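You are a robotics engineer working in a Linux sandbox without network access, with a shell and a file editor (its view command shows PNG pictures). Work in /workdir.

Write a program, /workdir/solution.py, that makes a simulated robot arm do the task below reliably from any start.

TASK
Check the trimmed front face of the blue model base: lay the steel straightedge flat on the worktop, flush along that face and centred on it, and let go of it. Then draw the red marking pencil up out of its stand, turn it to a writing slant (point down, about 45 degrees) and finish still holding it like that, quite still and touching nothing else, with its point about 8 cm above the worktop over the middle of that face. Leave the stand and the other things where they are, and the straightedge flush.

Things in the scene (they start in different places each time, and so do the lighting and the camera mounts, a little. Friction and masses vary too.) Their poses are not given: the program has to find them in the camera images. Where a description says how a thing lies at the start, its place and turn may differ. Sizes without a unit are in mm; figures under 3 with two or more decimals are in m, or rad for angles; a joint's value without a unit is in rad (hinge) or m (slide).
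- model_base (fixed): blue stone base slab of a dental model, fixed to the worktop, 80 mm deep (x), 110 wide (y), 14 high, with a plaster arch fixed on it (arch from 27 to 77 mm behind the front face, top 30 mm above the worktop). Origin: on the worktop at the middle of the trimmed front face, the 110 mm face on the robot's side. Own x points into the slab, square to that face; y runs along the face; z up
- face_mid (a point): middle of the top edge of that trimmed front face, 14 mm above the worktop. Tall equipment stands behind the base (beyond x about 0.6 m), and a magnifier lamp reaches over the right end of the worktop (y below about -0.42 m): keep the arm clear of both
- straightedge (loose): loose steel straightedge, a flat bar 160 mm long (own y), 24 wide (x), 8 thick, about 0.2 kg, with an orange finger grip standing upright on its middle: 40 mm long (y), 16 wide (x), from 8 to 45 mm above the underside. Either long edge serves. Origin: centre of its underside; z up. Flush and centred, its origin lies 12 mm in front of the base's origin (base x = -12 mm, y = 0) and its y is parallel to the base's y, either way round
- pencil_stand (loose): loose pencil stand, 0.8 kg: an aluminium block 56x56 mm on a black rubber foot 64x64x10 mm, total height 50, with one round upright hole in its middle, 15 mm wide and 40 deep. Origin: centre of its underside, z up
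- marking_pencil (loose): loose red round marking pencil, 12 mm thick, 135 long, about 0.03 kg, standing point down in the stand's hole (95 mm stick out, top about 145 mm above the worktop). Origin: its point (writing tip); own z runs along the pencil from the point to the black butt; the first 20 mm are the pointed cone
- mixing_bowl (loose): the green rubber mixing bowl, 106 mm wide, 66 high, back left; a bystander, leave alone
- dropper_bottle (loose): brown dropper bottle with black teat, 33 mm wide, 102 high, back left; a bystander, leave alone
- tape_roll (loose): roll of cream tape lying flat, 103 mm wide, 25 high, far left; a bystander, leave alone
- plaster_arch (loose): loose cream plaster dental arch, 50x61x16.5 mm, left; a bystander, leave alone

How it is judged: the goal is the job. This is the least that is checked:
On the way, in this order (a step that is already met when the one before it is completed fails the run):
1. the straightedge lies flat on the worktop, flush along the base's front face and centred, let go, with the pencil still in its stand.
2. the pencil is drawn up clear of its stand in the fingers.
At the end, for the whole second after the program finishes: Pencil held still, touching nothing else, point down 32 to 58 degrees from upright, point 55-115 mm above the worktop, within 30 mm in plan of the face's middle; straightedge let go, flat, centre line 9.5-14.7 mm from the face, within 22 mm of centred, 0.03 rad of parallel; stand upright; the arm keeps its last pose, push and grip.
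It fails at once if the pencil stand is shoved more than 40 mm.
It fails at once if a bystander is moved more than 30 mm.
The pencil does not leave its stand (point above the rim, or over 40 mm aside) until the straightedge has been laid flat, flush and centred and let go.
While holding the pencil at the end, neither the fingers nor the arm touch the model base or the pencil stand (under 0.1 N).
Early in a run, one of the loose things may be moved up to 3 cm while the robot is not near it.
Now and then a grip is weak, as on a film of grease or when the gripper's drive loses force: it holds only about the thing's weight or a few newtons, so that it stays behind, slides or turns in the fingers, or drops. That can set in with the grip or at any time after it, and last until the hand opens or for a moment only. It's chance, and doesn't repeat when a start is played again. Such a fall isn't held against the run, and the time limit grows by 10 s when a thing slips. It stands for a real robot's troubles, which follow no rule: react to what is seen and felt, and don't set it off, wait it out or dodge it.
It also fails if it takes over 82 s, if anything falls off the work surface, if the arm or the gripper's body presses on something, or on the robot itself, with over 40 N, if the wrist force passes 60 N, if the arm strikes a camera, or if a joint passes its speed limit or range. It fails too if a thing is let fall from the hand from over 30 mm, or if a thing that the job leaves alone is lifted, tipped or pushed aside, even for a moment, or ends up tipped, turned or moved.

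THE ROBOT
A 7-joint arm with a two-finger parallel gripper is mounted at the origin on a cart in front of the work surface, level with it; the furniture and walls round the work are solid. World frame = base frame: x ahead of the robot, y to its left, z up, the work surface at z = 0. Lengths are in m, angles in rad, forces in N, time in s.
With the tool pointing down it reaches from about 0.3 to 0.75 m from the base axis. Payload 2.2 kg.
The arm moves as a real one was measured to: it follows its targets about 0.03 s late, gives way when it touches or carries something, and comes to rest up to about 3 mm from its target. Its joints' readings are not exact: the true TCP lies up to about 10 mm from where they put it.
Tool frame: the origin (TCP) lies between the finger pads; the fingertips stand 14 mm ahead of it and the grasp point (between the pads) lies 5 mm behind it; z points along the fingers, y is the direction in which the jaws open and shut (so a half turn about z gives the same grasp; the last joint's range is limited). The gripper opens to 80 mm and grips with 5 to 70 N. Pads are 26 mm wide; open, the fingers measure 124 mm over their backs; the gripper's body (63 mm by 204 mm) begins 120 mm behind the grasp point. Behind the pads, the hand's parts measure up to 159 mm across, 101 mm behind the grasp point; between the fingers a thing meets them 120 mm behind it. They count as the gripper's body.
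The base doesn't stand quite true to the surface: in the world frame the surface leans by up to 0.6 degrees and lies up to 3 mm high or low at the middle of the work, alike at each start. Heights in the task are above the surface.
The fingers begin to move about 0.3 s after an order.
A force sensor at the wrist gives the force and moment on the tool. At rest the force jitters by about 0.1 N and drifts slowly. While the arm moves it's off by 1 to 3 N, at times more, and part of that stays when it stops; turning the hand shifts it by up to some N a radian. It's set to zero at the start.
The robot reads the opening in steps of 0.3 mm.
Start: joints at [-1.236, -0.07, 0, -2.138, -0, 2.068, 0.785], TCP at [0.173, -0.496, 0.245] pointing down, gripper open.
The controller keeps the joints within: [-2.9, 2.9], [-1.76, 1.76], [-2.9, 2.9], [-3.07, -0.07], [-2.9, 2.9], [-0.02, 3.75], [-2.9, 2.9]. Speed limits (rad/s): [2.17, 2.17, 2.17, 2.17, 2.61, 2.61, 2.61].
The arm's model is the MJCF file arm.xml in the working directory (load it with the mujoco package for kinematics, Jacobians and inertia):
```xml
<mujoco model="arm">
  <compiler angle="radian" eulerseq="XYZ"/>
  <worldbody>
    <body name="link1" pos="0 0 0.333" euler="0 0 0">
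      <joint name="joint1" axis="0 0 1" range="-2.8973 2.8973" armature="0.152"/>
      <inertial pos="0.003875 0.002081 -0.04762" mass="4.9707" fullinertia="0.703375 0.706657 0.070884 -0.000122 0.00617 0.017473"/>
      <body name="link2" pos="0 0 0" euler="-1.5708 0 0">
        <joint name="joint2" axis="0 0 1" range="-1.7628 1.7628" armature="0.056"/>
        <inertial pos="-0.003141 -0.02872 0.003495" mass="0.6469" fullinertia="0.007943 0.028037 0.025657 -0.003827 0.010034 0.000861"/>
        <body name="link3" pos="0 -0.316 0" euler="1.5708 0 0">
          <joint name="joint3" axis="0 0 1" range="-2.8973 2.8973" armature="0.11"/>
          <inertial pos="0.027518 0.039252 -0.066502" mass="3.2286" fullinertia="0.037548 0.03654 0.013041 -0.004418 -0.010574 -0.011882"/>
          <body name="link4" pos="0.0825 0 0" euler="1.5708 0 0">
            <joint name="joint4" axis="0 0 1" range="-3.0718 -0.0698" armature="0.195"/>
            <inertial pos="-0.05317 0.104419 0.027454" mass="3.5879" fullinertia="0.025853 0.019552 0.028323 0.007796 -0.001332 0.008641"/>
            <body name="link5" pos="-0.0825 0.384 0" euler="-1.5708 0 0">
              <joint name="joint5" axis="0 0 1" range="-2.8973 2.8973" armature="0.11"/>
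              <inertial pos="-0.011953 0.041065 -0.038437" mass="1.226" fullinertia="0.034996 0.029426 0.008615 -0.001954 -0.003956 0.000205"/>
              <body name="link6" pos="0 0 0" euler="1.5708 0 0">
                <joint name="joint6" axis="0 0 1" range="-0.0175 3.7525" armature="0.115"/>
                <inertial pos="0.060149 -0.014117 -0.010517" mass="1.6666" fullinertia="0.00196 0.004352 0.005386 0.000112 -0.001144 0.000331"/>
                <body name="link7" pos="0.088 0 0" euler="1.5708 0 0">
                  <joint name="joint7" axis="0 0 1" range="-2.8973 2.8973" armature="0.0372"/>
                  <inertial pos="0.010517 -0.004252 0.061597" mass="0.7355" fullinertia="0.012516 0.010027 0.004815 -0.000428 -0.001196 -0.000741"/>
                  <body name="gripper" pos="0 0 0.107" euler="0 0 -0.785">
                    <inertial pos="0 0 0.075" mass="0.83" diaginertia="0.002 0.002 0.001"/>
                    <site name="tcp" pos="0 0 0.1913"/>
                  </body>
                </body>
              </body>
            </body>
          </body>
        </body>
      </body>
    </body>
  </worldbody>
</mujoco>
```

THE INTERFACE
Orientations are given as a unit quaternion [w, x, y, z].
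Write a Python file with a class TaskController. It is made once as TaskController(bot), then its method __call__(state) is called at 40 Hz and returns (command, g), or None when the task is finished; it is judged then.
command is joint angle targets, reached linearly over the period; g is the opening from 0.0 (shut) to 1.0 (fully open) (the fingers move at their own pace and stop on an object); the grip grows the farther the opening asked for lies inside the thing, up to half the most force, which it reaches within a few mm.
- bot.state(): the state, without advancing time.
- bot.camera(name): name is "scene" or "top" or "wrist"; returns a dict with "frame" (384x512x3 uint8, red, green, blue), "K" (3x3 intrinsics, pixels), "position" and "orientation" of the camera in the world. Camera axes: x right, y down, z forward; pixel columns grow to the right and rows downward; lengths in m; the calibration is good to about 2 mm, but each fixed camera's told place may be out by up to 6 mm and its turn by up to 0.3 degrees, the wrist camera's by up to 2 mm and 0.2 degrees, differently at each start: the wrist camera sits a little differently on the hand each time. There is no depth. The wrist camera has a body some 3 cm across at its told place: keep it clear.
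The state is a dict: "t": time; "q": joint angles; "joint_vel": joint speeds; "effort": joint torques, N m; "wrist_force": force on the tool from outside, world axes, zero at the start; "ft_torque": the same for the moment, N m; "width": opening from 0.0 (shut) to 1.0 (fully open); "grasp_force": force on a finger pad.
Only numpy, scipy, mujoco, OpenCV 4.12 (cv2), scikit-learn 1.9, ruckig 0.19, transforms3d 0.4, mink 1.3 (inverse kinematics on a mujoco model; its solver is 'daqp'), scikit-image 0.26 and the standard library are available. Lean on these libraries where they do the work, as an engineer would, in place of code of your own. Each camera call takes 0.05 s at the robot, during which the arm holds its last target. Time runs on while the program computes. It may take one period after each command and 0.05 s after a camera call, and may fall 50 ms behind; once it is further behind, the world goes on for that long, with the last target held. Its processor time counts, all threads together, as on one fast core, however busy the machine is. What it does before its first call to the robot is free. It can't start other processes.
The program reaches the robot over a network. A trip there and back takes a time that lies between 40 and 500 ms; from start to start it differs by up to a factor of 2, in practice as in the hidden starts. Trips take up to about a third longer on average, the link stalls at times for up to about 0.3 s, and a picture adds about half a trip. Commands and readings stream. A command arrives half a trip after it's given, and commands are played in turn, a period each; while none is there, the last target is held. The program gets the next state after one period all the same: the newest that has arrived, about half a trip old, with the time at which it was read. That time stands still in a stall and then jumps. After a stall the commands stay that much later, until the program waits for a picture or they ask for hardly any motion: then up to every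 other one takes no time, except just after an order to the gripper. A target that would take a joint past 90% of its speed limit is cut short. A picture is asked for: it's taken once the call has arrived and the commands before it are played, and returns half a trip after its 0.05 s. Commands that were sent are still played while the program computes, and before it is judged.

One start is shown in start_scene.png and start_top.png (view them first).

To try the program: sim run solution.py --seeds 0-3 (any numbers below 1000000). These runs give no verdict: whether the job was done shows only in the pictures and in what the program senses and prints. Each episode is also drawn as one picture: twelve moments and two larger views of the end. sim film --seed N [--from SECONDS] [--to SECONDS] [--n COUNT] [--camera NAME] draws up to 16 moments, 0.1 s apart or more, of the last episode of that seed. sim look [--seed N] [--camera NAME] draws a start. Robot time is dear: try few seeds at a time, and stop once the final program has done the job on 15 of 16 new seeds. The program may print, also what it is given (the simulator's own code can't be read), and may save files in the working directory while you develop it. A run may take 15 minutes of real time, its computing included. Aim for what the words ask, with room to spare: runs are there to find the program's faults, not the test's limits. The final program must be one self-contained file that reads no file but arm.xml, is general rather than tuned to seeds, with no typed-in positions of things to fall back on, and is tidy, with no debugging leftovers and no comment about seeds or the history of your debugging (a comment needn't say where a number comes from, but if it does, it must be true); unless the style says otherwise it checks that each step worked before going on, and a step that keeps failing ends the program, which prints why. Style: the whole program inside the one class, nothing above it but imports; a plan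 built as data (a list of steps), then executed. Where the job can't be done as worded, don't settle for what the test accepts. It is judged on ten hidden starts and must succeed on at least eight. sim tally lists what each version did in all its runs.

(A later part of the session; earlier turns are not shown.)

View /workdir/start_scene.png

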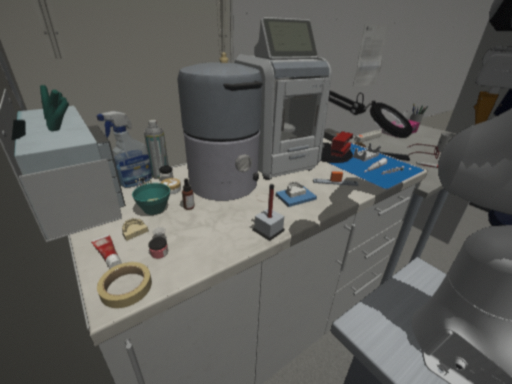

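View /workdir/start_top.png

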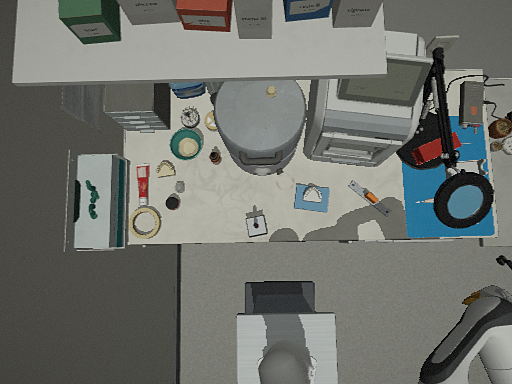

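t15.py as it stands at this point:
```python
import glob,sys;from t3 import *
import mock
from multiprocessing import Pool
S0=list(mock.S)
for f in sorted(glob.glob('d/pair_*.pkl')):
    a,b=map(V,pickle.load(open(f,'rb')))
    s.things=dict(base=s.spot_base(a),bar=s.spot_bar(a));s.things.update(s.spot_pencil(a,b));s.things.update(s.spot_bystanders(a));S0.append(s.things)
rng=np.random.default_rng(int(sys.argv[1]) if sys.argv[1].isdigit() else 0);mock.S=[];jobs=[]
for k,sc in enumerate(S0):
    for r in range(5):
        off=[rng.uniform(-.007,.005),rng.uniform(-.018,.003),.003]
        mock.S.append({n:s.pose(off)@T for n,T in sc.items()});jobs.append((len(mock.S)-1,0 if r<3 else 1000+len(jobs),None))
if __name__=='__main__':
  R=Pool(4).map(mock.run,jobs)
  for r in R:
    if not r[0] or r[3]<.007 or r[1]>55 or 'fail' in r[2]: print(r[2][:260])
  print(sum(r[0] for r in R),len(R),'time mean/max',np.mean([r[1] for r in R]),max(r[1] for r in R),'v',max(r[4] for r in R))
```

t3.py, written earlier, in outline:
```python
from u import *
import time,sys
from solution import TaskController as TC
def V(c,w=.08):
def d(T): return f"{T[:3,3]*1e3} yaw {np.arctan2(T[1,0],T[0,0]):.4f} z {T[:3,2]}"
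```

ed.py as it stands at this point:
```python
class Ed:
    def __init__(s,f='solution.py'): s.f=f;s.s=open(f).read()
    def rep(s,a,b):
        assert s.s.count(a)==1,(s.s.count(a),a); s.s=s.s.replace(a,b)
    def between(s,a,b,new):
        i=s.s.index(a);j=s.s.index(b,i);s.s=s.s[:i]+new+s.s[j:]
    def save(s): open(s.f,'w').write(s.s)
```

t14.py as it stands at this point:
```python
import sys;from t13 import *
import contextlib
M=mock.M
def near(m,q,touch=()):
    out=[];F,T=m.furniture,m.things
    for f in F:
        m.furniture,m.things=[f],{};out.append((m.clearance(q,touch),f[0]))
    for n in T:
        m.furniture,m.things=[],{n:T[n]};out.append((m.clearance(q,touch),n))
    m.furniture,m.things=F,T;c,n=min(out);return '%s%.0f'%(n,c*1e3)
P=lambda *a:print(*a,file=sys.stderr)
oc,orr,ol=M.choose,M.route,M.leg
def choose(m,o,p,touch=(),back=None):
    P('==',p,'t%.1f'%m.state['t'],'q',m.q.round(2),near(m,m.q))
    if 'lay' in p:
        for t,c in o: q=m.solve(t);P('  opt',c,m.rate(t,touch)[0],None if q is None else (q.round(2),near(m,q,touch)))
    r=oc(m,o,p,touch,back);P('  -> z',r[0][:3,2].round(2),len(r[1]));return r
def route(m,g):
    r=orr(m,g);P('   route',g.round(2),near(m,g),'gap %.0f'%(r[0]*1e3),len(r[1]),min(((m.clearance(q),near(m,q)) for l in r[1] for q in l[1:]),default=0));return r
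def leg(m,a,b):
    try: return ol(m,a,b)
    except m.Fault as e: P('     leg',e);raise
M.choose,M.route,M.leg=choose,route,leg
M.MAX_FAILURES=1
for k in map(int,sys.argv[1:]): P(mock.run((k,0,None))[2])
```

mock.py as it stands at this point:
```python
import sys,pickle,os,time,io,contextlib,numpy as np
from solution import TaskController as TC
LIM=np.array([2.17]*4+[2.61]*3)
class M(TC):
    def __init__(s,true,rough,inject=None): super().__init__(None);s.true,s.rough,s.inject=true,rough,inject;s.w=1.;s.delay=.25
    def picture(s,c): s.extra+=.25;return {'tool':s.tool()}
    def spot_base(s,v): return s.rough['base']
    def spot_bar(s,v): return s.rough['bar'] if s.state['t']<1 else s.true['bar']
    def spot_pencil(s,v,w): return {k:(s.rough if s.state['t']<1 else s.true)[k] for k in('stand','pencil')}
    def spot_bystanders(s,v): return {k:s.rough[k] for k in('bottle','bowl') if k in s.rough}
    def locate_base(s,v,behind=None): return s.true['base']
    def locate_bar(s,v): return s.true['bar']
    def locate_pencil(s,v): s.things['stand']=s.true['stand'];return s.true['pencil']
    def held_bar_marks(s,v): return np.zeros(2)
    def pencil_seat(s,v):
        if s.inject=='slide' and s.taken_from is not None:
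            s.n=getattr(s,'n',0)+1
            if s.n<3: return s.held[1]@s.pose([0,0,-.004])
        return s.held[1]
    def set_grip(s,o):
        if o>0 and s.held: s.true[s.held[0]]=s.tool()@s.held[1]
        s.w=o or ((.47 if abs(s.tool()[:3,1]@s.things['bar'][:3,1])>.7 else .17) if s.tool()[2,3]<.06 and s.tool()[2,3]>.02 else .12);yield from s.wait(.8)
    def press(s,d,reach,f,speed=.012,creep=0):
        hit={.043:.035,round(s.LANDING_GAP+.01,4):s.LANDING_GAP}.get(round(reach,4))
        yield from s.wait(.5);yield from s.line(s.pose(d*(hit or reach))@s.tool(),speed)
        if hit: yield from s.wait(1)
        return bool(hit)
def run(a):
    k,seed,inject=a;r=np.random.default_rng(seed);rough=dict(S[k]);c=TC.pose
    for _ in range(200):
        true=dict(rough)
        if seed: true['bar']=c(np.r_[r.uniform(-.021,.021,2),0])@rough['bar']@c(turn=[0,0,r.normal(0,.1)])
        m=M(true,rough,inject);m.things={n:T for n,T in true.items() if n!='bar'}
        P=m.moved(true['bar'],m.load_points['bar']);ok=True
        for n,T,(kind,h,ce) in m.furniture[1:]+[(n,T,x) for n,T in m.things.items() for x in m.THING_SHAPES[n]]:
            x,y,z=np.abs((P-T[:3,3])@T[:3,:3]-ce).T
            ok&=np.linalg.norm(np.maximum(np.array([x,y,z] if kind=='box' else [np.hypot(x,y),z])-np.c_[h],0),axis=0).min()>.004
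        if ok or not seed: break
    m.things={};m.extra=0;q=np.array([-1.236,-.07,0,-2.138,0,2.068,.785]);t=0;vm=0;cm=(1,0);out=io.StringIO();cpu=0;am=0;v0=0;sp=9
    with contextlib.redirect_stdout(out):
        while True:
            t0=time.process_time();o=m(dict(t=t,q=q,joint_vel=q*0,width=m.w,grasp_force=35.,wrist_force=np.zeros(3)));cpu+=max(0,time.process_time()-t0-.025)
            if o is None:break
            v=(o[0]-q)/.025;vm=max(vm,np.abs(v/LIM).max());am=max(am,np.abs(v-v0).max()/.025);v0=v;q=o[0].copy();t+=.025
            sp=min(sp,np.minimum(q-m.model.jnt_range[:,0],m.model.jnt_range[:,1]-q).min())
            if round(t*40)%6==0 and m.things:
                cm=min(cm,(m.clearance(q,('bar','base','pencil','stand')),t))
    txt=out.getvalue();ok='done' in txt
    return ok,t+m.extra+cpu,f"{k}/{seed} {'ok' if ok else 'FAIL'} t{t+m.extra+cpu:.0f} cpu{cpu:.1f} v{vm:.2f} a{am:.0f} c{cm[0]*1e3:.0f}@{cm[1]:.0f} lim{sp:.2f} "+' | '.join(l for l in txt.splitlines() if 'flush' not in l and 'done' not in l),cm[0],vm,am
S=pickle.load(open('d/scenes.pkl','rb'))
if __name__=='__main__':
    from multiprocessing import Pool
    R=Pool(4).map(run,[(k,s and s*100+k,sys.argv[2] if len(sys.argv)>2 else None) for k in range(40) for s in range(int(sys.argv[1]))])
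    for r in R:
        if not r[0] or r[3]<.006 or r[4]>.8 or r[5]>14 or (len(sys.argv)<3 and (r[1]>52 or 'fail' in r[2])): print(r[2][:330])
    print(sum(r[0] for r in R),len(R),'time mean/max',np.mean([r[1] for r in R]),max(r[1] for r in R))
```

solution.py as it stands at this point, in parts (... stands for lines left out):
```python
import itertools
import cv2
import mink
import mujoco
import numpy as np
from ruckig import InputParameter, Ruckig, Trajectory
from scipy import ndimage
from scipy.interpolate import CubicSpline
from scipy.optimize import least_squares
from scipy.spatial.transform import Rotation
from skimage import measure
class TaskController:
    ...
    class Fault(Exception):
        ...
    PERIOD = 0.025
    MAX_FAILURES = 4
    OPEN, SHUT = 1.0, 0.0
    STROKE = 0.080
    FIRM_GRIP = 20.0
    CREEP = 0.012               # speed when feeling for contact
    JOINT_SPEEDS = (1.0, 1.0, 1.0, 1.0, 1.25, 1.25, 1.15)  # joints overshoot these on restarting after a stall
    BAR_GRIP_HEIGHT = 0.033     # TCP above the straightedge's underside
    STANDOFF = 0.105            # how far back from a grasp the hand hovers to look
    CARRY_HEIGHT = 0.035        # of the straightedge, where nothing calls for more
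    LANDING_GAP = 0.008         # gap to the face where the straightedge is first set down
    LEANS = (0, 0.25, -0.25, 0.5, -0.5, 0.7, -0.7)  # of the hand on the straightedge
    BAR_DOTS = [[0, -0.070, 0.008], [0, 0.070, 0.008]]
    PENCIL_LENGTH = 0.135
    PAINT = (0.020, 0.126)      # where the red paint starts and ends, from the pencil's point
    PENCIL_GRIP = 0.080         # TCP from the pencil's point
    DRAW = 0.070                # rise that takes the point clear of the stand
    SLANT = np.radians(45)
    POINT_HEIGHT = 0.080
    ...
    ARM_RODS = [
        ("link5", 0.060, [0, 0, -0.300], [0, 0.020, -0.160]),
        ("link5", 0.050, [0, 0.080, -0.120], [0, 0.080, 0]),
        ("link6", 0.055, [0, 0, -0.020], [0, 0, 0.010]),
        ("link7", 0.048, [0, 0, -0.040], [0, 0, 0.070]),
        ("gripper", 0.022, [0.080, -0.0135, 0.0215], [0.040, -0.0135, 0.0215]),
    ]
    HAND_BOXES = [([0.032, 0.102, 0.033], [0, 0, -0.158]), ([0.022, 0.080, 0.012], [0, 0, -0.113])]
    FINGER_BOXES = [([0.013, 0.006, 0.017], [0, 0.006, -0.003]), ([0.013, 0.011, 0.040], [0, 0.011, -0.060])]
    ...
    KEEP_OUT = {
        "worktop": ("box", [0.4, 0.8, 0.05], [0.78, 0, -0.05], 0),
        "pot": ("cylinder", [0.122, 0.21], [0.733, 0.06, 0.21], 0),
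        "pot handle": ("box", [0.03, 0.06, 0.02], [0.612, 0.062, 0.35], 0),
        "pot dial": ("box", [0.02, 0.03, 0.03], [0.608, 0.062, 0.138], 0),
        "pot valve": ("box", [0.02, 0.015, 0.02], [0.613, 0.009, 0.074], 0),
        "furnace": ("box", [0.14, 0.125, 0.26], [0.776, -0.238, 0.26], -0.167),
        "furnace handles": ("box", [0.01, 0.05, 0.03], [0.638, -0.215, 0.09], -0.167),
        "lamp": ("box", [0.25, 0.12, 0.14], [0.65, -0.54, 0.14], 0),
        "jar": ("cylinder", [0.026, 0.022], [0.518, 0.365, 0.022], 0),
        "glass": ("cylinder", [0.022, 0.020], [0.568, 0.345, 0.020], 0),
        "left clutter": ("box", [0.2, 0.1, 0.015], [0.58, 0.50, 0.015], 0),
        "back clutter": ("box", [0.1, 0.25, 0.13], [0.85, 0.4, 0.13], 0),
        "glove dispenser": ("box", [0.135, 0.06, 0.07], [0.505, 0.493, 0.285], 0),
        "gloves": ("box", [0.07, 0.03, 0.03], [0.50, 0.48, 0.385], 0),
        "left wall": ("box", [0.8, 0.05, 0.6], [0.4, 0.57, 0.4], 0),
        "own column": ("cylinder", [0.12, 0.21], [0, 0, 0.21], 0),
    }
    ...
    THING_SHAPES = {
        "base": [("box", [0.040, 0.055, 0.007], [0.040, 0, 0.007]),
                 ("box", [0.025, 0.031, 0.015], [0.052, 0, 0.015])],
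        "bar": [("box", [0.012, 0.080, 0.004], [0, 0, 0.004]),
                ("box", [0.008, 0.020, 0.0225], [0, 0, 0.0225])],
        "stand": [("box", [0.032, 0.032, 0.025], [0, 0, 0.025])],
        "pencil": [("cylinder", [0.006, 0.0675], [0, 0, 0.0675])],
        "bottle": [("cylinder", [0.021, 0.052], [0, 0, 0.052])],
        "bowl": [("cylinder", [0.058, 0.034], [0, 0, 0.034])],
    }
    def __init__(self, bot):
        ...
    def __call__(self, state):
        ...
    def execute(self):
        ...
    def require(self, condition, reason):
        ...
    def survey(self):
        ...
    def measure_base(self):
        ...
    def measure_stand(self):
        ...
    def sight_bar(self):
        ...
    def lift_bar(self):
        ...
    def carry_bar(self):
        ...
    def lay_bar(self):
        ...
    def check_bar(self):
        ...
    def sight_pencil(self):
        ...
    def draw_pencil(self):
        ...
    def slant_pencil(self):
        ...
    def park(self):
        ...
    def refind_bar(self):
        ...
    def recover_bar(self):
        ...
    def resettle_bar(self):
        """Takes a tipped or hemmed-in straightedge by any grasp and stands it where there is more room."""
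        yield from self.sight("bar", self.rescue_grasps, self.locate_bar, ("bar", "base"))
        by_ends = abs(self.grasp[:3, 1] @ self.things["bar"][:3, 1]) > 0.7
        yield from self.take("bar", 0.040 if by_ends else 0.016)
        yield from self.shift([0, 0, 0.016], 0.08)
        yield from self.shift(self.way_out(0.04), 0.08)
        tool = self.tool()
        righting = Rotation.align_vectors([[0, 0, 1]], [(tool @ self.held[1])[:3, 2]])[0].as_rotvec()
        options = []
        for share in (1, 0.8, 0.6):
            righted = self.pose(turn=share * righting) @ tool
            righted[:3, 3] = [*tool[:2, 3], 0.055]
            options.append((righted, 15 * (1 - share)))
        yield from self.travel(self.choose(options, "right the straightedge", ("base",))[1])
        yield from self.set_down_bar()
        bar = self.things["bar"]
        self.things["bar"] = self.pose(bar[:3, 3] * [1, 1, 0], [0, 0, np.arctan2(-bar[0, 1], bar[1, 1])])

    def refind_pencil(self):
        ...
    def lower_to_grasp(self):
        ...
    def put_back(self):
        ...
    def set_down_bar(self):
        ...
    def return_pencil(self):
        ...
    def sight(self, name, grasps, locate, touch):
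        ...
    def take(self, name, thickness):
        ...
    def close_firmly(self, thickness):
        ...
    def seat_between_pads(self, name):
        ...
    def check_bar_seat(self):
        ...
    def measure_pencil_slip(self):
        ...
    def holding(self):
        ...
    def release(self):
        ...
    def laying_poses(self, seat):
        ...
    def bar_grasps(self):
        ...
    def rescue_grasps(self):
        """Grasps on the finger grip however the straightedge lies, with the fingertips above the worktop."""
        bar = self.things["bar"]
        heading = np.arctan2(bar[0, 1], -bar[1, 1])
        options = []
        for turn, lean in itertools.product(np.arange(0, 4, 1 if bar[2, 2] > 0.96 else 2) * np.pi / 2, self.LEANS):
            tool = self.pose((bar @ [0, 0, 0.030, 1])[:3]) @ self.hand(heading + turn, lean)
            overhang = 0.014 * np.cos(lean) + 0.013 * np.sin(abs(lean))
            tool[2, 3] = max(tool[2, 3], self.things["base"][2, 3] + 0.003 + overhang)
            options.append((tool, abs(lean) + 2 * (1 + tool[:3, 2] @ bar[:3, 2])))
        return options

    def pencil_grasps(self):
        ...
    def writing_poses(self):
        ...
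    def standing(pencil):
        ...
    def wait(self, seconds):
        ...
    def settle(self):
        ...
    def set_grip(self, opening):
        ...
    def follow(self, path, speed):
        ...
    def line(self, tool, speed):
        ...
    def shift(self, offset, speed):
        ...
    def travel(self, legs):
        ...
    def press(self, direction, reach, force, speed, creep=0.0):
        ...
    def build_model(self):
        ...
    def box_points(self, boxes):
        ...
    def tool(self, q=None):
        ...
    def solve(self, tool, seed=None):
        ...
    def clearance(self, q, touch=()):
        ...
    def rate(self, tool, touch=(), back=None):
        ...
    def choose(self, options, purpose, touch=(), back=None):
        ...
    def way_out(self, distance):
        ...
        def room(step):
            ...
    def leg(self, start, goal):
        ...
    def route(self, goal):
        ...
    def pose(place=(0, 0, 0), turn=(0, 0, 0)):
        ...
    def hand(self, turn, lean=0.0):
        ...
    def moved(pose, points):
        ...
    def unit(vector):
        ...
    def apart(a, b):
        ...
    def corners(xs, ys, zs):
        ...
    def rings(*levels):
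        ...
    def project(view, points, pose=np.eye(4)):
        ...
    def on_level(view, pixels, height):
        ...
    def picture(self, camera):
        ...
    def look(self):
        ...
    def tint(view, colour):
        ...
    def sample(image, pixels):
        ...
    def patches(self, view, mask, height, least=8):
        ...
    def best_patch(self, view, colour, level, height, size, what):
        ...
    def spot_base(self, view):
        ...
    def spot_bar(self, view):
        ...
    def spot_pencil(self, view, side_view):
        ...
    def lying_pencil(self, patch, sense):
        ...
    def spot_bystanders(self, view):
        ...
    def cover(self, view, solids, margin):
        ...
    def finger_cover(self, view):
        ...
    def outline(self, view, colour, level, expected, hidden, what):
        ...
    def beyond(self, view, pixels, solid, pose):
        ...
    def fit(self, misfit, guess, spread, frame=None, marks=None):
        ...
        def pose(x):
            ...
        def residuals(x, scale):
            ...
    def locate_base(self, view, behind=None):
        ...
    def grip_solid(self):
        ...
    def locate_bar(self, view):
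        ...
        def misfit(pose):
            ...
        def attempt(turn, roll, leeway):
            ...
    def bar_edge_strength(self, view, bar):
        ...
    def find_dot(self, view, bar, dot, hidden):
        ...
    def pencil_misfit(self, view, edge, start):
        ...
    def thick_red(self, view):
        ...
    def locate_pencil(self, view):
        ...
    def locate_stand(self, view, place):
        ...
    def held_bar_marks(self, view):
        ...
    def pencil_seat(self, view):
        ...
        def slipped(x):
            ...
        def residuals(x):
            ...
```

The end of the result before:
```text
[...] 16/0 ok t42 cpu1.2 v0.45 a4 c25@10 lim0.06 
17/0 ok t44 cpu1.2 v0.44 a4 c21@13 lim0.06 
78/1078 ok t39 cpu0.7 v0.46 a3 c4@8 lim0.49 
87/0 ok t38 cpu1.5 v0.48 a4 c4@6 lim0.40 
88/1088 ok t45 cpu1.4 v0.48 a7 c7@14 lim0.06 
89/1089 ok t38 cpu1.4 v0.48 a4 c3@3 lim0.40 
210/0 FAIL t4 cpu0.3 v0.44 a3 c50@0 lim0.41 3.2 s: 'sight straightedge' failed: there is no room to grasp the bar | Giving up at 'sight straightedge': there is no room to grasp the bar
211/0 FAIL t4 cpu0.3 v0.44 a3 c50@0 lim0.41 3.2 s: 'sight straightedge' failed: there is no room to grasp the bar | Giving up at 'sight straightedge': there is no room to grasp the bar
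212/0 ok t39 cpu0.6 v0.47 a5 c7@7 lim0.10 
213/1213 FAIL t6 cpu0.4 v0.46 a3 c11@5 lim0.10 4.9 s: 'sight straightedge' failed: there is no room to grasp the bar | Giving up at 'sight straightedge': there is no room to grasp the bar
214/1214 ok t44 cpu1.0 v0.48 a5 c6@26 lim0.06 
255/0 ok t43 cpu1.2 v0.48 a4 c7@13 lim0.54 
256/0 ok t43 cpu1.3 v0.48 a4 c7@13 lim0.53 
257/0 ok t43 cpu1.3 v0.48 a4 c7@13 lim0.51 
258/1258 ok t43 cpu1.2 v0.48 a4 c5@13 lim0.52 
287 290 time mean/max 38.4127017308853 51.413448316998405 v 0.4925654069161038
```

```bash
cd /workdir && cat > t16.py <<'EOF'
import sys;a=sys.argv[1:];sys.argv=['x','0']
from t15 import *
import itertools
src=open('t14.py').read().split('M=mock.M')[1].split('for k in map')[0]
M=mock.M;exec(src)
for k in map(int,a):
    P({n:(T[:2,3].round(3),round(np.arctan2(T[1,0],T[0,0]),2)) for n,T in mock.S[k].items()})
    P(mock.run(jobs[k])[2])
    m=M(mock.S[k],mock.S[k]);m.things=dict(mock.S[k]);m.q=np.array([0,0,0,-2,0,2,0.])
    if k==210:
      for turn,lean in itertools.product((0,np.pi),m.LEANS):
        g=m.pose([0,0,m.BAR_GRIP_HEIGHT])@m.hand(turn,lean);T=m.things['bar']@g;q=m.solve(T);q2=m.solve(T@m.pose([0,0,-.105]),q)
        P(round(turn),lean,[round(c,1) for _,c in m.laying_poses(np.linalg.inv(g))],m.rate(T,('bar','base'),m.pose([0,0,-.105]))[0],None if q is None else (q.round(2),near(m,q,('bar','base'))),None if q2 is None else near(m,q2,('bar','base')))
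EOF
export OMP_NUM_THREADS=1 OPENBLAS_NUM_THREADS=1; python t16.py 210 87 255 2>&1 | cut -c1-220
```

```text
Traceback (most recent call last):
  File "/workdir/t16.py", line 6, in <module>
    for k in map(int,a):
             ~~~^^^^^^^
ValueError: invalid literal for int() with base 10: 'rgb'
```

```bash
cd /workdir && sed -i 's/a=sys.argv\[1:\]/ARGS=sys.argv[1:]/;s/map(int,a)/map(int,ARGS)/' t16.py; export OMP_NUM_THREADS=1 OPENBLAS_NUM_THREADS=1; python t16.py 210 87 255 2>&1 | cut -c1-220
```

```text
{'base': (array([0.455, 0.056]), np.float64(-0.21)), 'bar': (array([ 0.562, -0.33 ]), np.float64(0.03)), 'stand': (array([0.551, 0.212]), np.float64(0.0)), 'pencil': (array([0.551, 0.212]), np.float64(0.0)), 'bowl': (arr
== look at the base t0.1 q [-1.24 -0.07  0.   -2.14  0.    2.07  0.78] back clutter50
   route [ 0.12 -0.1  -0.   -2.46 -0.    2.36 -2.03] back clutter50 gap 50 1 (0.05, 'back clutter50')
  -> z [ 0.  0. -1.] 1
== grasp the bar t3.2 q [ 0.12 -0.1  -0.   -2.46 -0.    2.36 -2.03] back clutter50
210/0 FAIL t4 cpu0.2 v0.44 a3 c50@0 lim0.41 3.2 s: 'sight straightedge' failed: there is no room to grasp the bar | Giving up at 'sight straightedge': it keeps failing
0 0 [np.float64(0.0), np.float64(0.0)] inf (array([-0.53,  0.57, -0.  , -1.82, -0.  ,  2.38,  0.23]), 'furnace-22') furnace-22
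0 0.25 [np.float64(2.1), np.float64(2.0)] inf (array([-0.65,  0.47,  0.09, -2.06,  0.24,  2.73, -0.02]), 'lamp0') lamp0
0 -0.25 [np.float64(3.4), np.float64(2.1)] inf (array([-0.48,  0.74, -0.01, -1.48, -0.13,  2.  ,  0.34]), 'furnace-48') furnace-48
0 0.5 [inf, inf] inf (array([-0.87,  0.47,  0.35, -2.17,  0.86,  2.97, -0.65]), 'lamp0') lamp0
0 -0.5 [inf, inf] inf (array([-0.42,  1.04, -0.03, -0.97, -0.19,  1.55,  0.36]), 'furnace-55') None
0 0.7 [inf, inf] inf (array([-1.15,  0.55,  0.63, -2.12,  1.56,  3.02, -1.45]), 'lamp0') lamp0
0 -0.7 [inf, np.float64(inf)] inf None None
3 0 [np.float64(0.0), np.float64(0.0)] inf (array([-0.88,  0.6 ,  0.38, -1.81, -0.3 ,  2.35, -2.73]), 'lamp0') lamp0
3 0.25 [np.float64(2.0), np.float64(2.1)] inf (array([-0.47,  0.74, -0.01, -1.48, -0.12,  2.  , -2.8 ]), 'furnace-48') furnace-48
3 -0.25 [np.float64(2.1), np.float64(3.4)] inf (array([-1.09,  0.54,  0.52, -2.06, -0.25,  2.73, -2.82]), 'lamp0') lamp0
3 0.5 [inf, inf] inf (array([-0.42,  1.04, -0.03, -0.97, -0.19,  1.55, -2.78]), 'furnace-55') None
3 -0.5 [inf, inf] inf (array([-1.41,  0.64,  0.74, -2.22, -0.44,  3.05, -2.8 ]), 'lamp0') lamp0
3 0.7 [inf, inf] inf None None
3 -0.7 [np.float64(inf), inf] inf (array([-1.54,  0.76,  0.78, -2.29, -0.56,  3.3 , -2.84]), 'lamp0') lamp0
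{'base': (array([ 0.498, -0.074]), np.float64(-0.08)), 'bar': (array([ 0.536, -0.305]), np.float64(0.3)), 'stand': (array([0.577, 0.176]), np.float64(0.0)), 'pencil': (array([0.577, 0.176]), np.float64(0.0)), 'bowl': (ar
== look at the base t0.1 q [-1.24 -0.07  0.   -2.14  0.    2.07  0.78] back clutter50
   route [-0.15  0.03 -0.   -2.31 -0.    2.33  0.72] pot handle34 gap 34 1 (np.float64(0.03397822509978235), 'pot handle34')
  -> z [-0. -0. -1.] 1
== grasp the bar t2.0 q [-0.15  0.03 -0.   -2.31 -0.    2.33  0.72] pot handle34
     leg a straight move passes a singular posture
     leg a straight move passes a singular posture
     leg a straight move passes a singular posture
     leg a straight move passes a singular posture
   route [ 0.28  0.46 -0.88 -1.91  0.42  2.17  2.84] lamp8 gap 0 1 (np.float64(0.0), 'furnace0')
   route [-0.5   0.28 -0.   -1.96 -0.    2.24 -0.01] furnace4 gap 4 1 (np.float64(0.0038181882962810484), 'furnace4')
   route [-0.67  0.15  0.08 -2.21  0.31  2.5  -0.34] lamp3 gap 3 1 (np.float64(0.002538729849456356), 'lamp3')
   route [-0.43  0.15 -0.16 -2.21  0.36  2.49  2.76] lamp3 gap 3 1 (np.float64(0.002538833595654877), 'lamp3')
  -> z [ 0. -0. -1.] 1
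== grasp the bar t3.4 q [-0.5   0.28 -0.   -1.96 -0.    2.24 -0.01] furnace4
   route [ 0.28  0.46 -0.88 -1.91  0.42  2.17  2.84] lamp8 gap 4 5 (np.float64(0.003824723586060279), 'furnace4')
   route [-0.5   0.28 -0.   -1.96 -0.    2.24 -0.01] furnace4 gap inf 0 0
  -> z [ 0. -0. -1.] 0
== lay the straightedge t9.7 q [-0.5   0.35 -0.   -2.12  0.    2.47 -0.01] furnace32
  opt 4.842094985077397e-11 2.2586250494280447e-11 (array([-0.15,  0.09, -0.  , -2.45, -0.  ,  2.54,  0.71]), 'back clutter50')
  opt 4.286004005118722e-11 1.9399015436927713e-11 (array([-0.15,  0.09, -0.  , -2.45, -0.  ,  2.54, -2.43]), 'back clutter50')
   route [-0.15  0.09 -0.   -2.45 -0.    2.54  0.71] base22 gap 21 2 (np.float64(0.02099960835349178), 'base21')
  -> z [-0.  0. -1.] 2
== grasp the pencil t20.3 q [-0.15 -0.03  0.   -2.38  0.    2.35  0.71] back clutter50
   route [ 0.47  0.17 -0.03 -1.98 -0.29  2.16 -0.71] back clutter50 gap 27 5 (np.float64(0.02663257528713528), 'pot handle27')
   route [ 0.46  0.11 -0.04 -2.09 -0.3   2.26 -0.96] back clutter50 gap 28 5 (np.float64(0.027920131717987046), 'pot handle28')
   route [ 0.46  0.24 -0.02 -1.87 -0.27  2.06 -0.47] back clutter50 gap 26 5 (np.float64(0.0259181413804275), 'pot handle26')
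   route [ 0.44  0.05 -0.04 -2.18 -0.28  2.36 -1.25] back clutter50 gap 28 5 (np.float64(0.028283921540576934), 'pot handle28')
  -> z [ 0.12 -0.21 -0.97] 5
== grasp the pencil t24.8 q [ 0.47  0.17 -0.03 -1.98 -0.29  2.16 -0.71] back clutter50
   route [ 0.47  0.17 -0.03 -1.98 -0.29  2.16 -0.71] back clutter50 gap inf 0 0
  -> z [ 0.12 -0.21 -0.97] 0
== slant the pencil t30.6 q [ 0.44  0.22 -0.05 -2.01 -0.3   2.24 -0.73] stand30
   route [-0.52 -0.19  0.01 -2.74  1.35  2.38  0.3 ] bar30 gap 30 5 (np.float64(0.030178324865843084), 'bar30')
   route [-0.74  0.04  0.11 -2.46  0.98  2.09  0.22] bar30 gap 30 5 (np.float64(0.03023745706708476), 'bar30')
   route [ 0.4  -0.05 -0.09 -2.57 -1.1   2.18  1.32] bar30 gap 30 4 (np.float64(0.030002054133713554), 'stand30')
   route [ 0.25 -0.12 -0.01 -2.66 -1.36  2.39 -1.4 ] own column30 gap 27 2 (np.float64(0.027440790448004557), 'own column27')
  -> z [ 0.45 -0.58 -0.69] 2
87/0 ok t39 cpu3.0 v0.48 a4 c4@6 lim0.40 
{'base': (array([ 0.481, -0.197]), np.float64(0.19)), 'bar': (array([0.558, 0.187]), np.float64(-1.1)), 'stand': (array([ 0.459, -0.307]), np.float64(0.0)), 'pencil': (array([ 0.459, -0.307]), np.float64(0.0)), 'bowl': (
== look at the base t0.1 q [-1.24 -0.07  0.   -2.14  0.    2.07  0.78] back clutter50
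   route [-0.38  0.07 -0.   -2.25 -0.    2.32  0.22] back clutter50 gap 50 2 (0.05, 'back clutter50')
  -> z [ 0. -0. -1.] 2
== grasp the pencil t2.5 q [-0.38  0.07 -0.   -2.25 -0.    2.32  0.22] back clutter50
   route [-0.59  0.06 -0.   -2.11 -0.    2.17 -0.85] pencil50 gap 27 1 (np.float64(0.027064232339042003), 'pencil27')
  -> z [ 0. -0. -1.] 1
== grasp the pencil t4.2 q [-0.59  0.06 -0.   -2.11 -0.    2.17 -0.85] pencil50
   route [-0.59  0.06 -0.   -2.11 -0.    2.17 -0.85] pencil50 gap inf 0 0
  -> z [ 0. -0. -1.] 0
== grasp the bar t4.2 q [-0.59  0.06 -0.   -2.11 -0.    2.17 -0.85] pencil50
   route [ 0.51  0.23 -0.05 -2.06 -0.31  2.27 -0.59] bottle44 gap 39 5 (np.float64(0.038747043680706965), 'pot handle39')
   route [ 0.32  0.23 -0.   -2.03 -0.    2.26 -0.94] pot handle21 gap 21 5 (np.float64(0.021175953990058435), 'pot handle21')
  -> z [ 0.11 -0.22 -0.97] 5
== grasp the bar t8.5 q [ 0.51  0.23 -0.05 -2.06 -0.31  2.27 -0.59] bottle44
   route [ 0.51  0.23 -0.05 -2.06 -0.31  2.27 -0.59] bottle44 gap inf 0 0
  -> z [ 0.11 -0.22 -0.97] 0
== lay the straightedge t14.8 q [ 0.48  0.3  -0.09 -2.2  -0.37  2.49 -0.56] bowl37
  opt inf inf (array([-1.84,  0.25,  1.33, -2.6 , -0.27,  2.84, -2.84]), 'pencil32')
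  opt 0.2623766879645443 0.00041334016410137853 (array([-0.31,  0.26, -0.02, -2.17, -0.15,  2.21,  0.37]), 'pencil32')
   route [-0.31  0.26 -0.02 -2.17 -0.15  2.21  0.37] stand6 gap 5 3 (np.float64(0.004996182331786406), 'base5')
  -> z [-0.24 -0.05 -0.97] 3
== grasp the pencil t26.8 q [-0.29  0.23 -0.   -2.01 -0.13  2.02  0.37] furnace19
   route [-0.59  0.06 -0.   -2.11 -0.    2.17  1.24] pencil50 gap 18 2 (np.float64(0.018011218001260453), 'furnace18')
   route [-0.59  0.06 -0.   -2.11 -0.    2.17 -0.85] pencil50 gap 28 1 (np.float64(0.027544779198014364), 'pencil28')
  -> z [ 0. -0. -1.] 1
== grasp the pencil t28.6 q [-0.59  0.06 -0.   -2.11 -0.    2.17 -0.85] pencil50
   route [-0.59  0.06 -0.   -2.11 -0.    2.17 -0.85] pencil50 gap inf 0 0
  -> z [ 0. -0. -1.] 0
== slant the pencil t34.4 q [-0.59  0.1  -0.   -2.15 -0.    2.25 -0.85] stand30
   route [-0.9  -0.03  0.09 -2.54  1.15  2.27  0.08] bar30 gap 30 3 (np.float64(0.030178899922276944), 'bar30')
     leg a straight move passes a singular posture
     leg a straight move passes a singular posture
   route [-0.48 -0.22 -0.13 -2.76  1.58  2.64  0.13] bar30 gap 30 3 (np.float64(0.030181126320718885), 'bar30')
  -> z [ 0.59  0.39 -0.71] 3
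255/0 ok t44 cpu2.1 v0.48 a4 c7@13 lim0.54
```

```bash
cd /workdir && cat > t17.py <<'EOF'
from t3 import *
a,b=map(V,pickle.load(open('d/pair_21686.pkl','rb')))
print(a['pose'][:3,3],b['pose'][:3,3])
A=cv2.resize(a['rgb'][110:260,350:500,::-1].astype(np.uint8),None,fx=6,fy=6,interpolation=cv2.INTER_CUBIC)
B=cv2.resize(b['rgb'][60:210,300:450,::-1].astype(np.uint8),None,fx=6,fy=6,interpolation=cv2.INTER_CUBIC)
cv2.imwrite('pics/m.png',np.hstack([A,B]))
EOF
python t17.py
```

View /workdir/pics/m.png

```text
[0.4091 0.0381 1.3593] [-0.0339  0.4559  0.5032]
```

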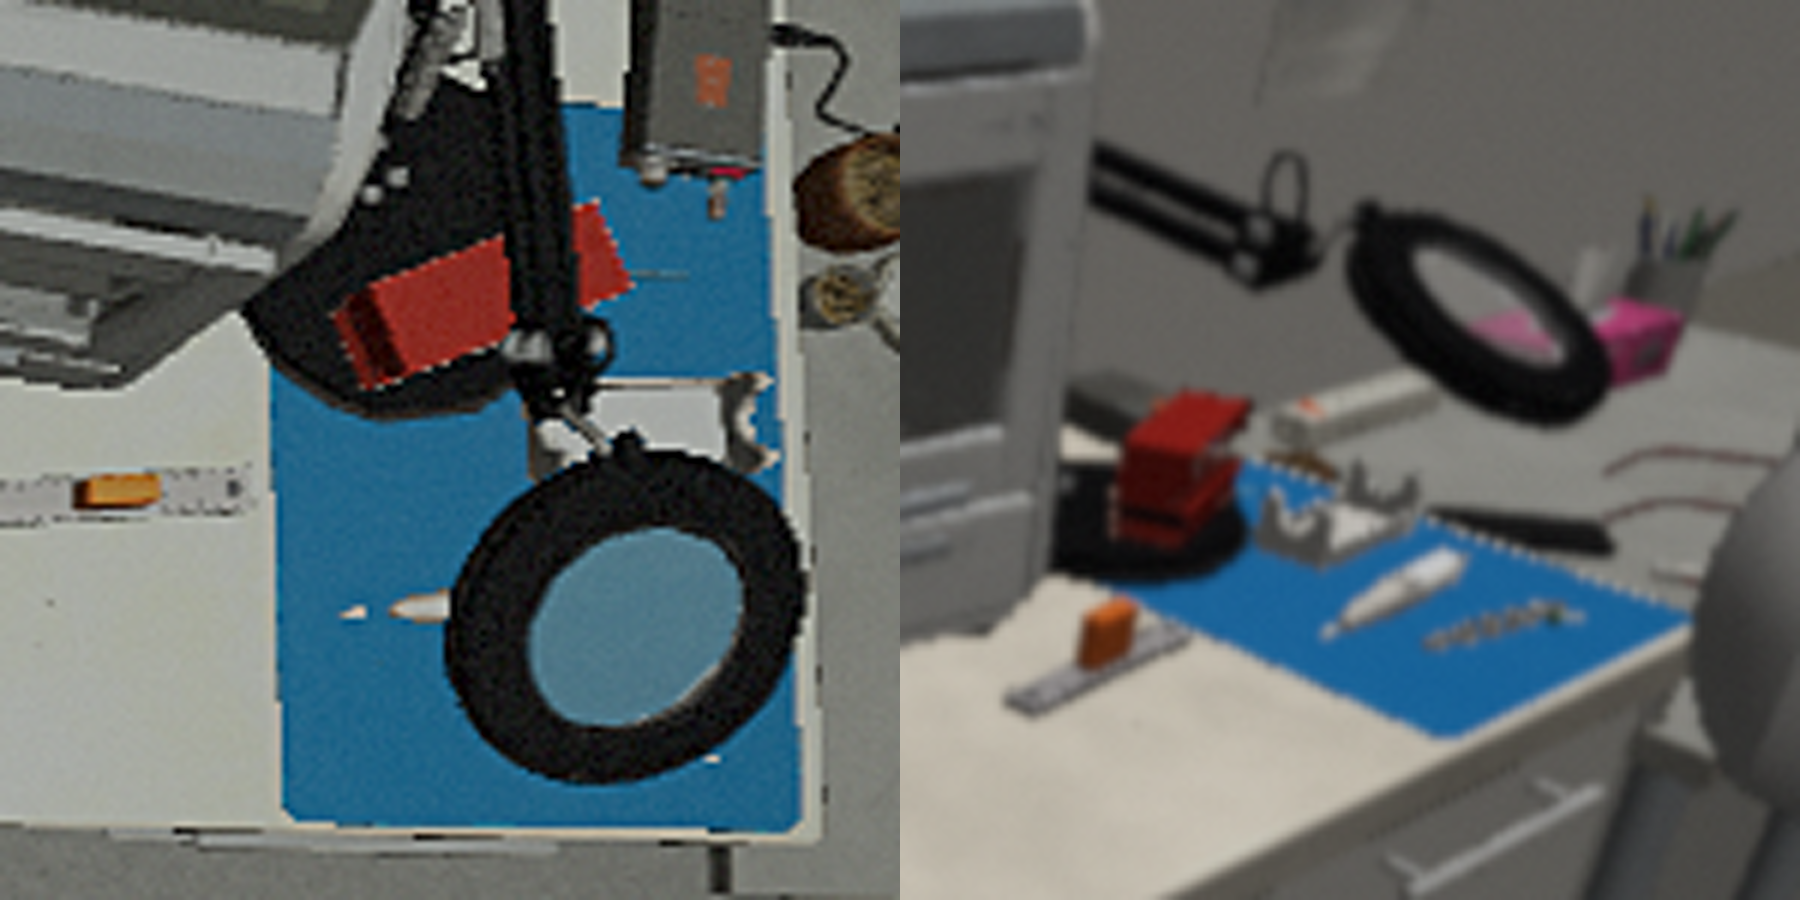

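```bash
cd /workdir && cat >> t17.py <<'EOF'
from scipy.optimize import least_squares
ta=lambda p:(np.array(p)+.5)/6-.5+[350,110];tb=lambda p:(np.array(p)-[900,0]+.5)/6-.5+[300,60]
for n,p,q in [('centre',(628,615),(1478,315)),('hinge',(628,440),(1368,212)),('knob',(528,345),(1240,268)),('vice top',(385,368),(1175,470)),('mat',(290,818),(1450,740))]:
    r=least_squares(lambda x:np.r_[s.project(a,x)-ta(p),s.project(b,x)-tb(q)],[.5,-.5,.1]);print(n,r.x,r.fun.round(1))
for z in (.12,.16,.2,.24):print(z,s.on_level(a,np.array([ta(p) for p in[(445,650),(805,590),(610,785),(650,450),(505,200),(480,0)]]),z)[:,:2].round(3).tolist())
print(s.on_level(a,np.array([ta(p) for p in[(333,318),(365,388)]]),.03),s.on_level(a,np.array([ta(p) for p in[(245,310),(380,420),(342,612)]]),.01))
EOF
python t17.py
```

```text
[0.4091 0.0381 1.3593] [-0.0339  0.4559  0.5032]
centre [ 0.4885 -0.504   0.2206] [-0.3 -0.5  0.6  0. ]
hinge [ 0.5634 -0.485   0.2678] [-0.  -0.1  0.1  0. ]
knob [ 0.6163 -0.4565  0.2274] [-0.8 -1.1  1.8  0.1]
vice top [ 0.6254 -0.4388  0.0955] [-0.7 -0.9  1.4  0.1]
mat [ 0.3876 -0.4139  0.0105] [-0.4 -0.6  0.7  0. ]
0.12 [[0.474, -0.459], [0.509, -0.644], [0.408, -0.54], [0.579, -0.567], [0.709, -0.496], [0.816, -0.486]]
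0.16 [[0.472, -0.443], [0.506, -0.622], [0.408, -0.522], [0.574, -0.548], [0.699, -0.479], [0.803, -0.469]]
0.2 [[0.47, -0.427], [0.503, -0.6], [0.408, -0.503], [0.568, -0.528], [0.689, -0.462], [0.79, -0.452]]
0.24 [[0.468, -0.411], [0.499, -0.578], [0.408, -0.484], [0.563, -0.508], [0.68, -0.445], [0.777, -0.436]]
[[ 0.661  -0.4375  0.03  ]
 [ 0.6222 -0.4544  0.03  ]] [[ 0.6681 -0.3951  0.01  ]
 [ 0.6075 -0.4698  0.01  ]
 [ 0.4993 -0.4462  0.01  ]]
```

```bash
cd /workdir && cat > e_e.py <<'EOF'
from ed import Ed
e=Ed()
e.between('        for share in (1, 0.8, 0.6):','        yield from self.travel(self.choose(options, "right the','''        for share, inward in itertools.product((1, 0.8, 0.6), (0, 0.03, 0.06)):
            righted = self.pose(turn=share * righting) @ tool
            righted[:3, 3] = tool[0, 3], tool[1, 3] - inward * np.sign(tool[1, 3]), 0.055
            landing = self.rate(self.pose([0, 0, -0.02]) @ righted)[0]
            options.append((righted, 15 * (1 - share) + 10 * inward + min(landing, 20)))
''')
e.between('        heading = np.arctan2(bar[0, 1], -bar[1, 1])','            tool[2, 3] = max(','''        heading = np.arctan2(bar[0, 1], -bar[1, 1])
        quarters, rolls = ((0, 1, 2, 3), (0, 0.2, -0.2)) if bar[2, 2] > 0.96 else ((0, 2), (0,))
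        options = []
        for quarter, lean, roll in itertools.product(quarters, self.LEANS, rolls):
            hand = self.hand(heading + quarter * np.pi / 2, lean) @ self.pose(turn=[roll, 0, 0])
            tool = self.pose((bar @ [0, 0, 0.030, 1])[:3]) @ hand
            overhang = 0.014 * np.cos(lean) + 0.013 * np.sin(abs(lean)) + 0.1 * abs(roll)
''')
e.rep('options.append((tool, abs(lean) + 2 * (1','options.append((tool, abs(lean) + 10 * abs(roll) + 2 * (1')
e.save()
EOF
python e_e.py; export OMP_NUM_THREADS=1 OPENBLAS_NUM_THREADS=1; python t15.py 0; python t15.py 1
```

```text
78/1078 ok t39 cpu0.7 v0.46 a3 c4@8 lim0.49 
87/0 ok t38 cpu1.4 v0.48 a4 c4@6 lim0.40 
88/1088 ok t44 cpu1.3 v0.48 a7 c7@14 lim0.06 
89/1089 ok t38 cpu1.4 v0.48 a4 c3@3 lim0.40 
210/0 FAIL t47 cpu1.4 v0.44 a3 c4@9 lim0.09 3.2 s: 'sight straightedge' failed: there is no room to grasp the bar | 22.0 s: 'lift straightedge' failed: the fingers closed to 10 mm | 29.3 s: 'lift straightedge' failed: the fingers closed to 10 mm | 36.5 s: 'lif
211/0 FAIL t47 cpu1.3 v0.44 a3 c3@9 lim0.09 3.2 s: 'sight straightedge' failed: there is no room to grasp the bar | 22.0 s: 'lift straightedge' failed: the fingers closed to 10 mm | 29.3 s: 'lift straightedge' failed: the fingers closed to 10 mm | 36.5 s: 'lif
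212/0 ok t39 cpu0.6 v0.47 a5 c7@7 lim0.10 
213/1213 FAIL t49 cpu1.2 v0.46 a3 c0@10 lim0.09 4.9 s: 'sight straightedge' failed: there is no room to grasp the bar | 23.2 s: 'lift straightedge' failed: the fingers closed to 10 mm | 30.5 s: 'lift straightedge' failed: the fingers closed to 10 mm | 37.8 s: 
214/1214 ok t44 cpu1.0 v0.48 a5 c6@26 lim0.06 
255/0 ok t43 cpu1.3 v0.48 a4 c7@13 lim0.54 
256/0 ok t43 cpu1.3 v0.48 a4 c7@13 lim0.53 
257/0 ok t43 cpu1.4 v0.48 a4 c7@13 lim0.51 
258/1258 ok t44 cpu1.3 v0.48 a4 c5@13 lim0.52 
287 290 time mean/max 38.85543680252322 51.39361545899842 v 0.4925654069161038
85/0 ok t39 cpu1.6 v0.44 a3 c4@6 lim0.40 
86/0 ok t39 cpu1.5 v0.44 a3 c5@6 lim0.40 
88/1088 FAIL t53 cpu1.8 v0.44 a4 c9@11 lim0.58 3.4 s: 'sight straightedge' failed: there is no room to grasp the bar | 27.8 s: 'lift straightedge' failed: the fingers closed to 10 mm | 34.9 s: 'lift straightedge' failed: the fingers closed to 10 mm | 42.0 s: '
89/1089 ok t44 cpu1.7 v0.47 a4 c22@8 lim0.34 2.0 s: 'sight straightedge' failed: there is no room to grasp the bar
113/1113 ok t60 cpu2.1 v0.45 a4 c6@13 lim0.43 4.0 s: 'sight straightedge' failed: there is no room to grasp the bar
210/0 ok t39 cpu0.7 v0.47 a5 c5@7 lim0.10 
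212/0 ok t39 cpu0.6 v0.48 a5 c6@7 lim0.10 
213/1213 ok t39 cpu0.6 v0.48 a5 c4@5 lim0.09 
214/1214 FAIL t48 cpu1.2 v0.44 a5 c15@10 lim0.06 3.2 s: 'sight straightedge' failed: there is no room to grasp the bar | 23.4 s: 'lift straightedge' failed: the fingers closed to 10 mm | 30.6 s: 'lift straightedge' failed: the fingers closed to 10 mm | 37.7 s:
255/0 ok t43 cpu1.1 v0.48 a4 c7@13 lim0.54 
256/0 ok t43 cpu1.1 v0.48 a4 c7@13 lim0.55 
257/0 ok t43 cpu1.3 v0.48 a4 c7@13 lim0.54 
258/1258 ok t44 cpu1.4 v0.48 a4 c5@13 lim0.53 
273/1273 ok t39 cpu1.3 v0.48 a4 c6@12 lim0.25 
288 290 time mean/max 38.918591747899086 59.522005816997996 v 0.49166310674339786
```

```bash
cd /workdir && python - <<'EOF'
s=open('mock.py').read()
s=s.replace("        if o>0 and s.held: s.true[s.held[0]]=s.tool()@s.held[1]\n","""        if o>0 and s.held:
            T=s.true[s.held[0]]=s.tool()@s.held[1]
            if s.held[0]=='bar': s.true['bar']=s.pose([T[0,3],T[1,3],s.true['base'][2,3]],[0,0,np.arctan2(-T[0,1],T[1,1])])
""").replace("        yield from s.wait(.5);yield from s.line","        if speed==.025: hit=(s.tool()@s.held[1])[2,3]-s.true['base'][2,3]\n        yield from s.wait(.5);yield from s.line")
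open('mock.py','w').write(s)
EOF
export OMP_NUM_THREADS=1 OPENBLAS_NUM_THREADS=1; python t15.py 0 | grep -e fail -e time; python t15.py 1 | grep -e fail -e time;  python t16.py 213 2>&1 | cut -c1-200 | head -5; sed -i 's/M.MAX_FAILURES=1/pass/' t14.py; python t16.py 213 2>&1 | cut -c1-200 | head -32
```

```text
210/0 ok t49 cpu1.1 v0.48 a4 c4@9 lim0.09 3.2 s: 'sight straightedge' failed: there is no room to grasp the bar
211/0 ok t49 cpu1.2 v0.48 a4 c3@9 lim0.09 3.2 s: 'sight straightedge' failed: there is no room to grasp the bar
213/1213 ok t53 cpu1.1 v0.48 a5 c0@10 lim0.09 4.9 s: 'sight straightedge' failed: there is no room to grasp the bar
290 290 time mean/max 38.89343415875771 52.79085248399831 v 0.4925654069161038
88/1088 ok t61 cpu2.4 v0.44 a4 c9@11 lim0.39 3.4 s: 'sight straightedge' failed: there is no room to grasp the bar
89/1089 ok t44 cpu1.8 v0.47 a4 c22@8 lim0.34 2.0 s: 'sight straightedge' failed: there is no room to grasp the bar
113/1113 ok t60 cpu2.2 v0.45 a4 c6@13 lim0.43 4.0 s: 'sight straightedge' failed: there is no room to grasp the bar
214/1214 ok t51 cpu1.3 v0.48 a4 c15@10 lim0.06 3.2 s: 'sight straightedge' failed: there is no room to grasp the bar
290 290 time mean/max 38.948225561740465 60.86737551499795 v 0.49166310674339786
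{'base': (array([0.456, 0.068]), np.float64(-0.21)), 'bar': (array([ 0.563, -0.319]), np.float64(0.03)), 'stand': (array([0.553, 0.223]), np.float64(0.0)), 'pencil': (array([0.553, 0.223]), np.float64
== look at the base t0.1 q [-1.24 -0.07  0.   -2.14  0.    2.07  0.78] back clutter50
   route [ 0.14 -0.09 -0.   -2.45 -0.    2.36 -2.  ] back clutter50 gap 50 1 (0.05, 'back clutter50')
  -> z [ 0.  0. -1.] 1
== grasp the bar t3.2 q [ 0.14 -0.09 -0.   -2.45 -0.    2.36 -2.  ] back clutter50
{'base': (array([0.456, 0.068]), np.float64(-0.21)), 'bar': (array([ 0.563, -0.319]), np.float64(0.03)), 'stand': (array([0.553, 0.223]), np.float64(0.0)), 'pencil': (array([0.553, 0.223]), np.float64
== look at the base t0.1 q [-1.24 -0.07  0.   -2.14  0.    2.07  0.78] back clutter50
   route [ 0.14 -0.09 -0.   -2.45 -0.    2.36 -2.  ] back clutter50 gap 50 1 (0.05, 'back clutter50')
  -> z [ 0.  0. -1.] 1
== grasp the bar t3.2 q [ 0.14 -0.09 -0.   -2.45 -0.    2.36 -2.  ] back clutter50
   route [-0.74  0.39  0.27 -1.82 -0.12  2.19 -2.8 ] furnace11 gap 11 1 (np.float64(0.010805247091221118), 'furnace11')
  -> z [-0.  0. -1.] 1
== grasp the bar t4.9 q [-0.74  0.39  0.27 -1.82 -0.12  2.19 -2.8 ] furnace11
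== grasp the bar t4.9 q [-0.74  0.39  0.27 -1.82 -0.12  2.19 -2.8 ] furnace11
   route [-0.41  0.32 -0.04 -1.93 -0.22  2.34 -2.73] furnace19 gap 12 1 (np.float64(0.0123711463615266), 'furnace12')
  -> z [ 0.01 -0.2  -0.98] 1
== grasp the bar t6.0 q [-0.41  0.32 -0.04 -1.93 -0.22  2.34 -2.73] furnace19
   route [-0.41  0.32 -0.04 -1.93 -0.22  2.34 -2.73] furnace19 gap inf 0 0
  -> z [ 0.01 -0.2  -0.98] 0
== right the straightedge t11.9 q [-0.4   0.41 -0.06 -2.06 -0.27  2.55 -2.67] lamp32
   route [-0.77  0.44  0.32 -1.99 -0.2   2.41 -2.76] furnace35 gap 35 2 (np.float64(0.03476084506742254), 'furnace35')
  -> z [-0. -0. -1.] 2
== grasp the bar t18.3 q [-0.8   0.3   0.36 -1.95 -0.13  2.23 -2.81] furnace35
   route [-0.79  0.31  0.35 -1.96 -0.13  2.24 -2.8 ] furnace35 gap 35 1 (np.float64(0.03474382027704355), 'furnace35')
  -> z [-0.  0. -1.] 1
== grasp the bar t18.8 q [-0.79  0.31  0.35 -1.96 -0.13  2.24 -2.8 ] furnace35
   route [-0.8   0.3   0.36 -1.95 -0.13  2.23 -2.81] furnace35 gap 35 1 (np.float64(0.034741924235638225), 'furnace35')
  -> z [-0.  0. -1.] 1
== lay the straightedge t24.5 q [-0.77  0.44  0.32 -1.99 -0.2   2.41 -2.76] furnace35
  opt 4.701075090534296e-11 2.1764008721551478e-11 (array([ 0.16, -0.01, -0.  , -2.59, -0.  ,  2.58, -1.98]), 'back clutter50')
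  opt 5.257698790765933e-11 2.957163611716962e-11 (array([ 0.16, -0.01, -0.  , -2.59, -0.  ,  2.58,  1.16]), 'back clutter50')
   route [ 0.16 -0.01 -0.   -2.59 -0.    2.58 -1.98] base22 gap 22 3 (np.float64(0.022472263747371317), 'base22')
  -> z [-0.  0. -1.] 3
== grasp the pencil t36.7 q [ 0.16 -0.15 -0.   -2.52 -0.    2.37 -1.99] back clutter50
   route [ 0.38  0.18 -0.   -1.94 -0.    2.13 -0.4 ] pot30 gap 30 2 (np.float64(0.030405506784802555), 'pot30')
  -> z [ 0. -0. -1.] 2
== grasp the pencil t39.5 q [ 0.38  0.18 -0.   -1.94 -0.    2.13 -0.4 ] pot30
```

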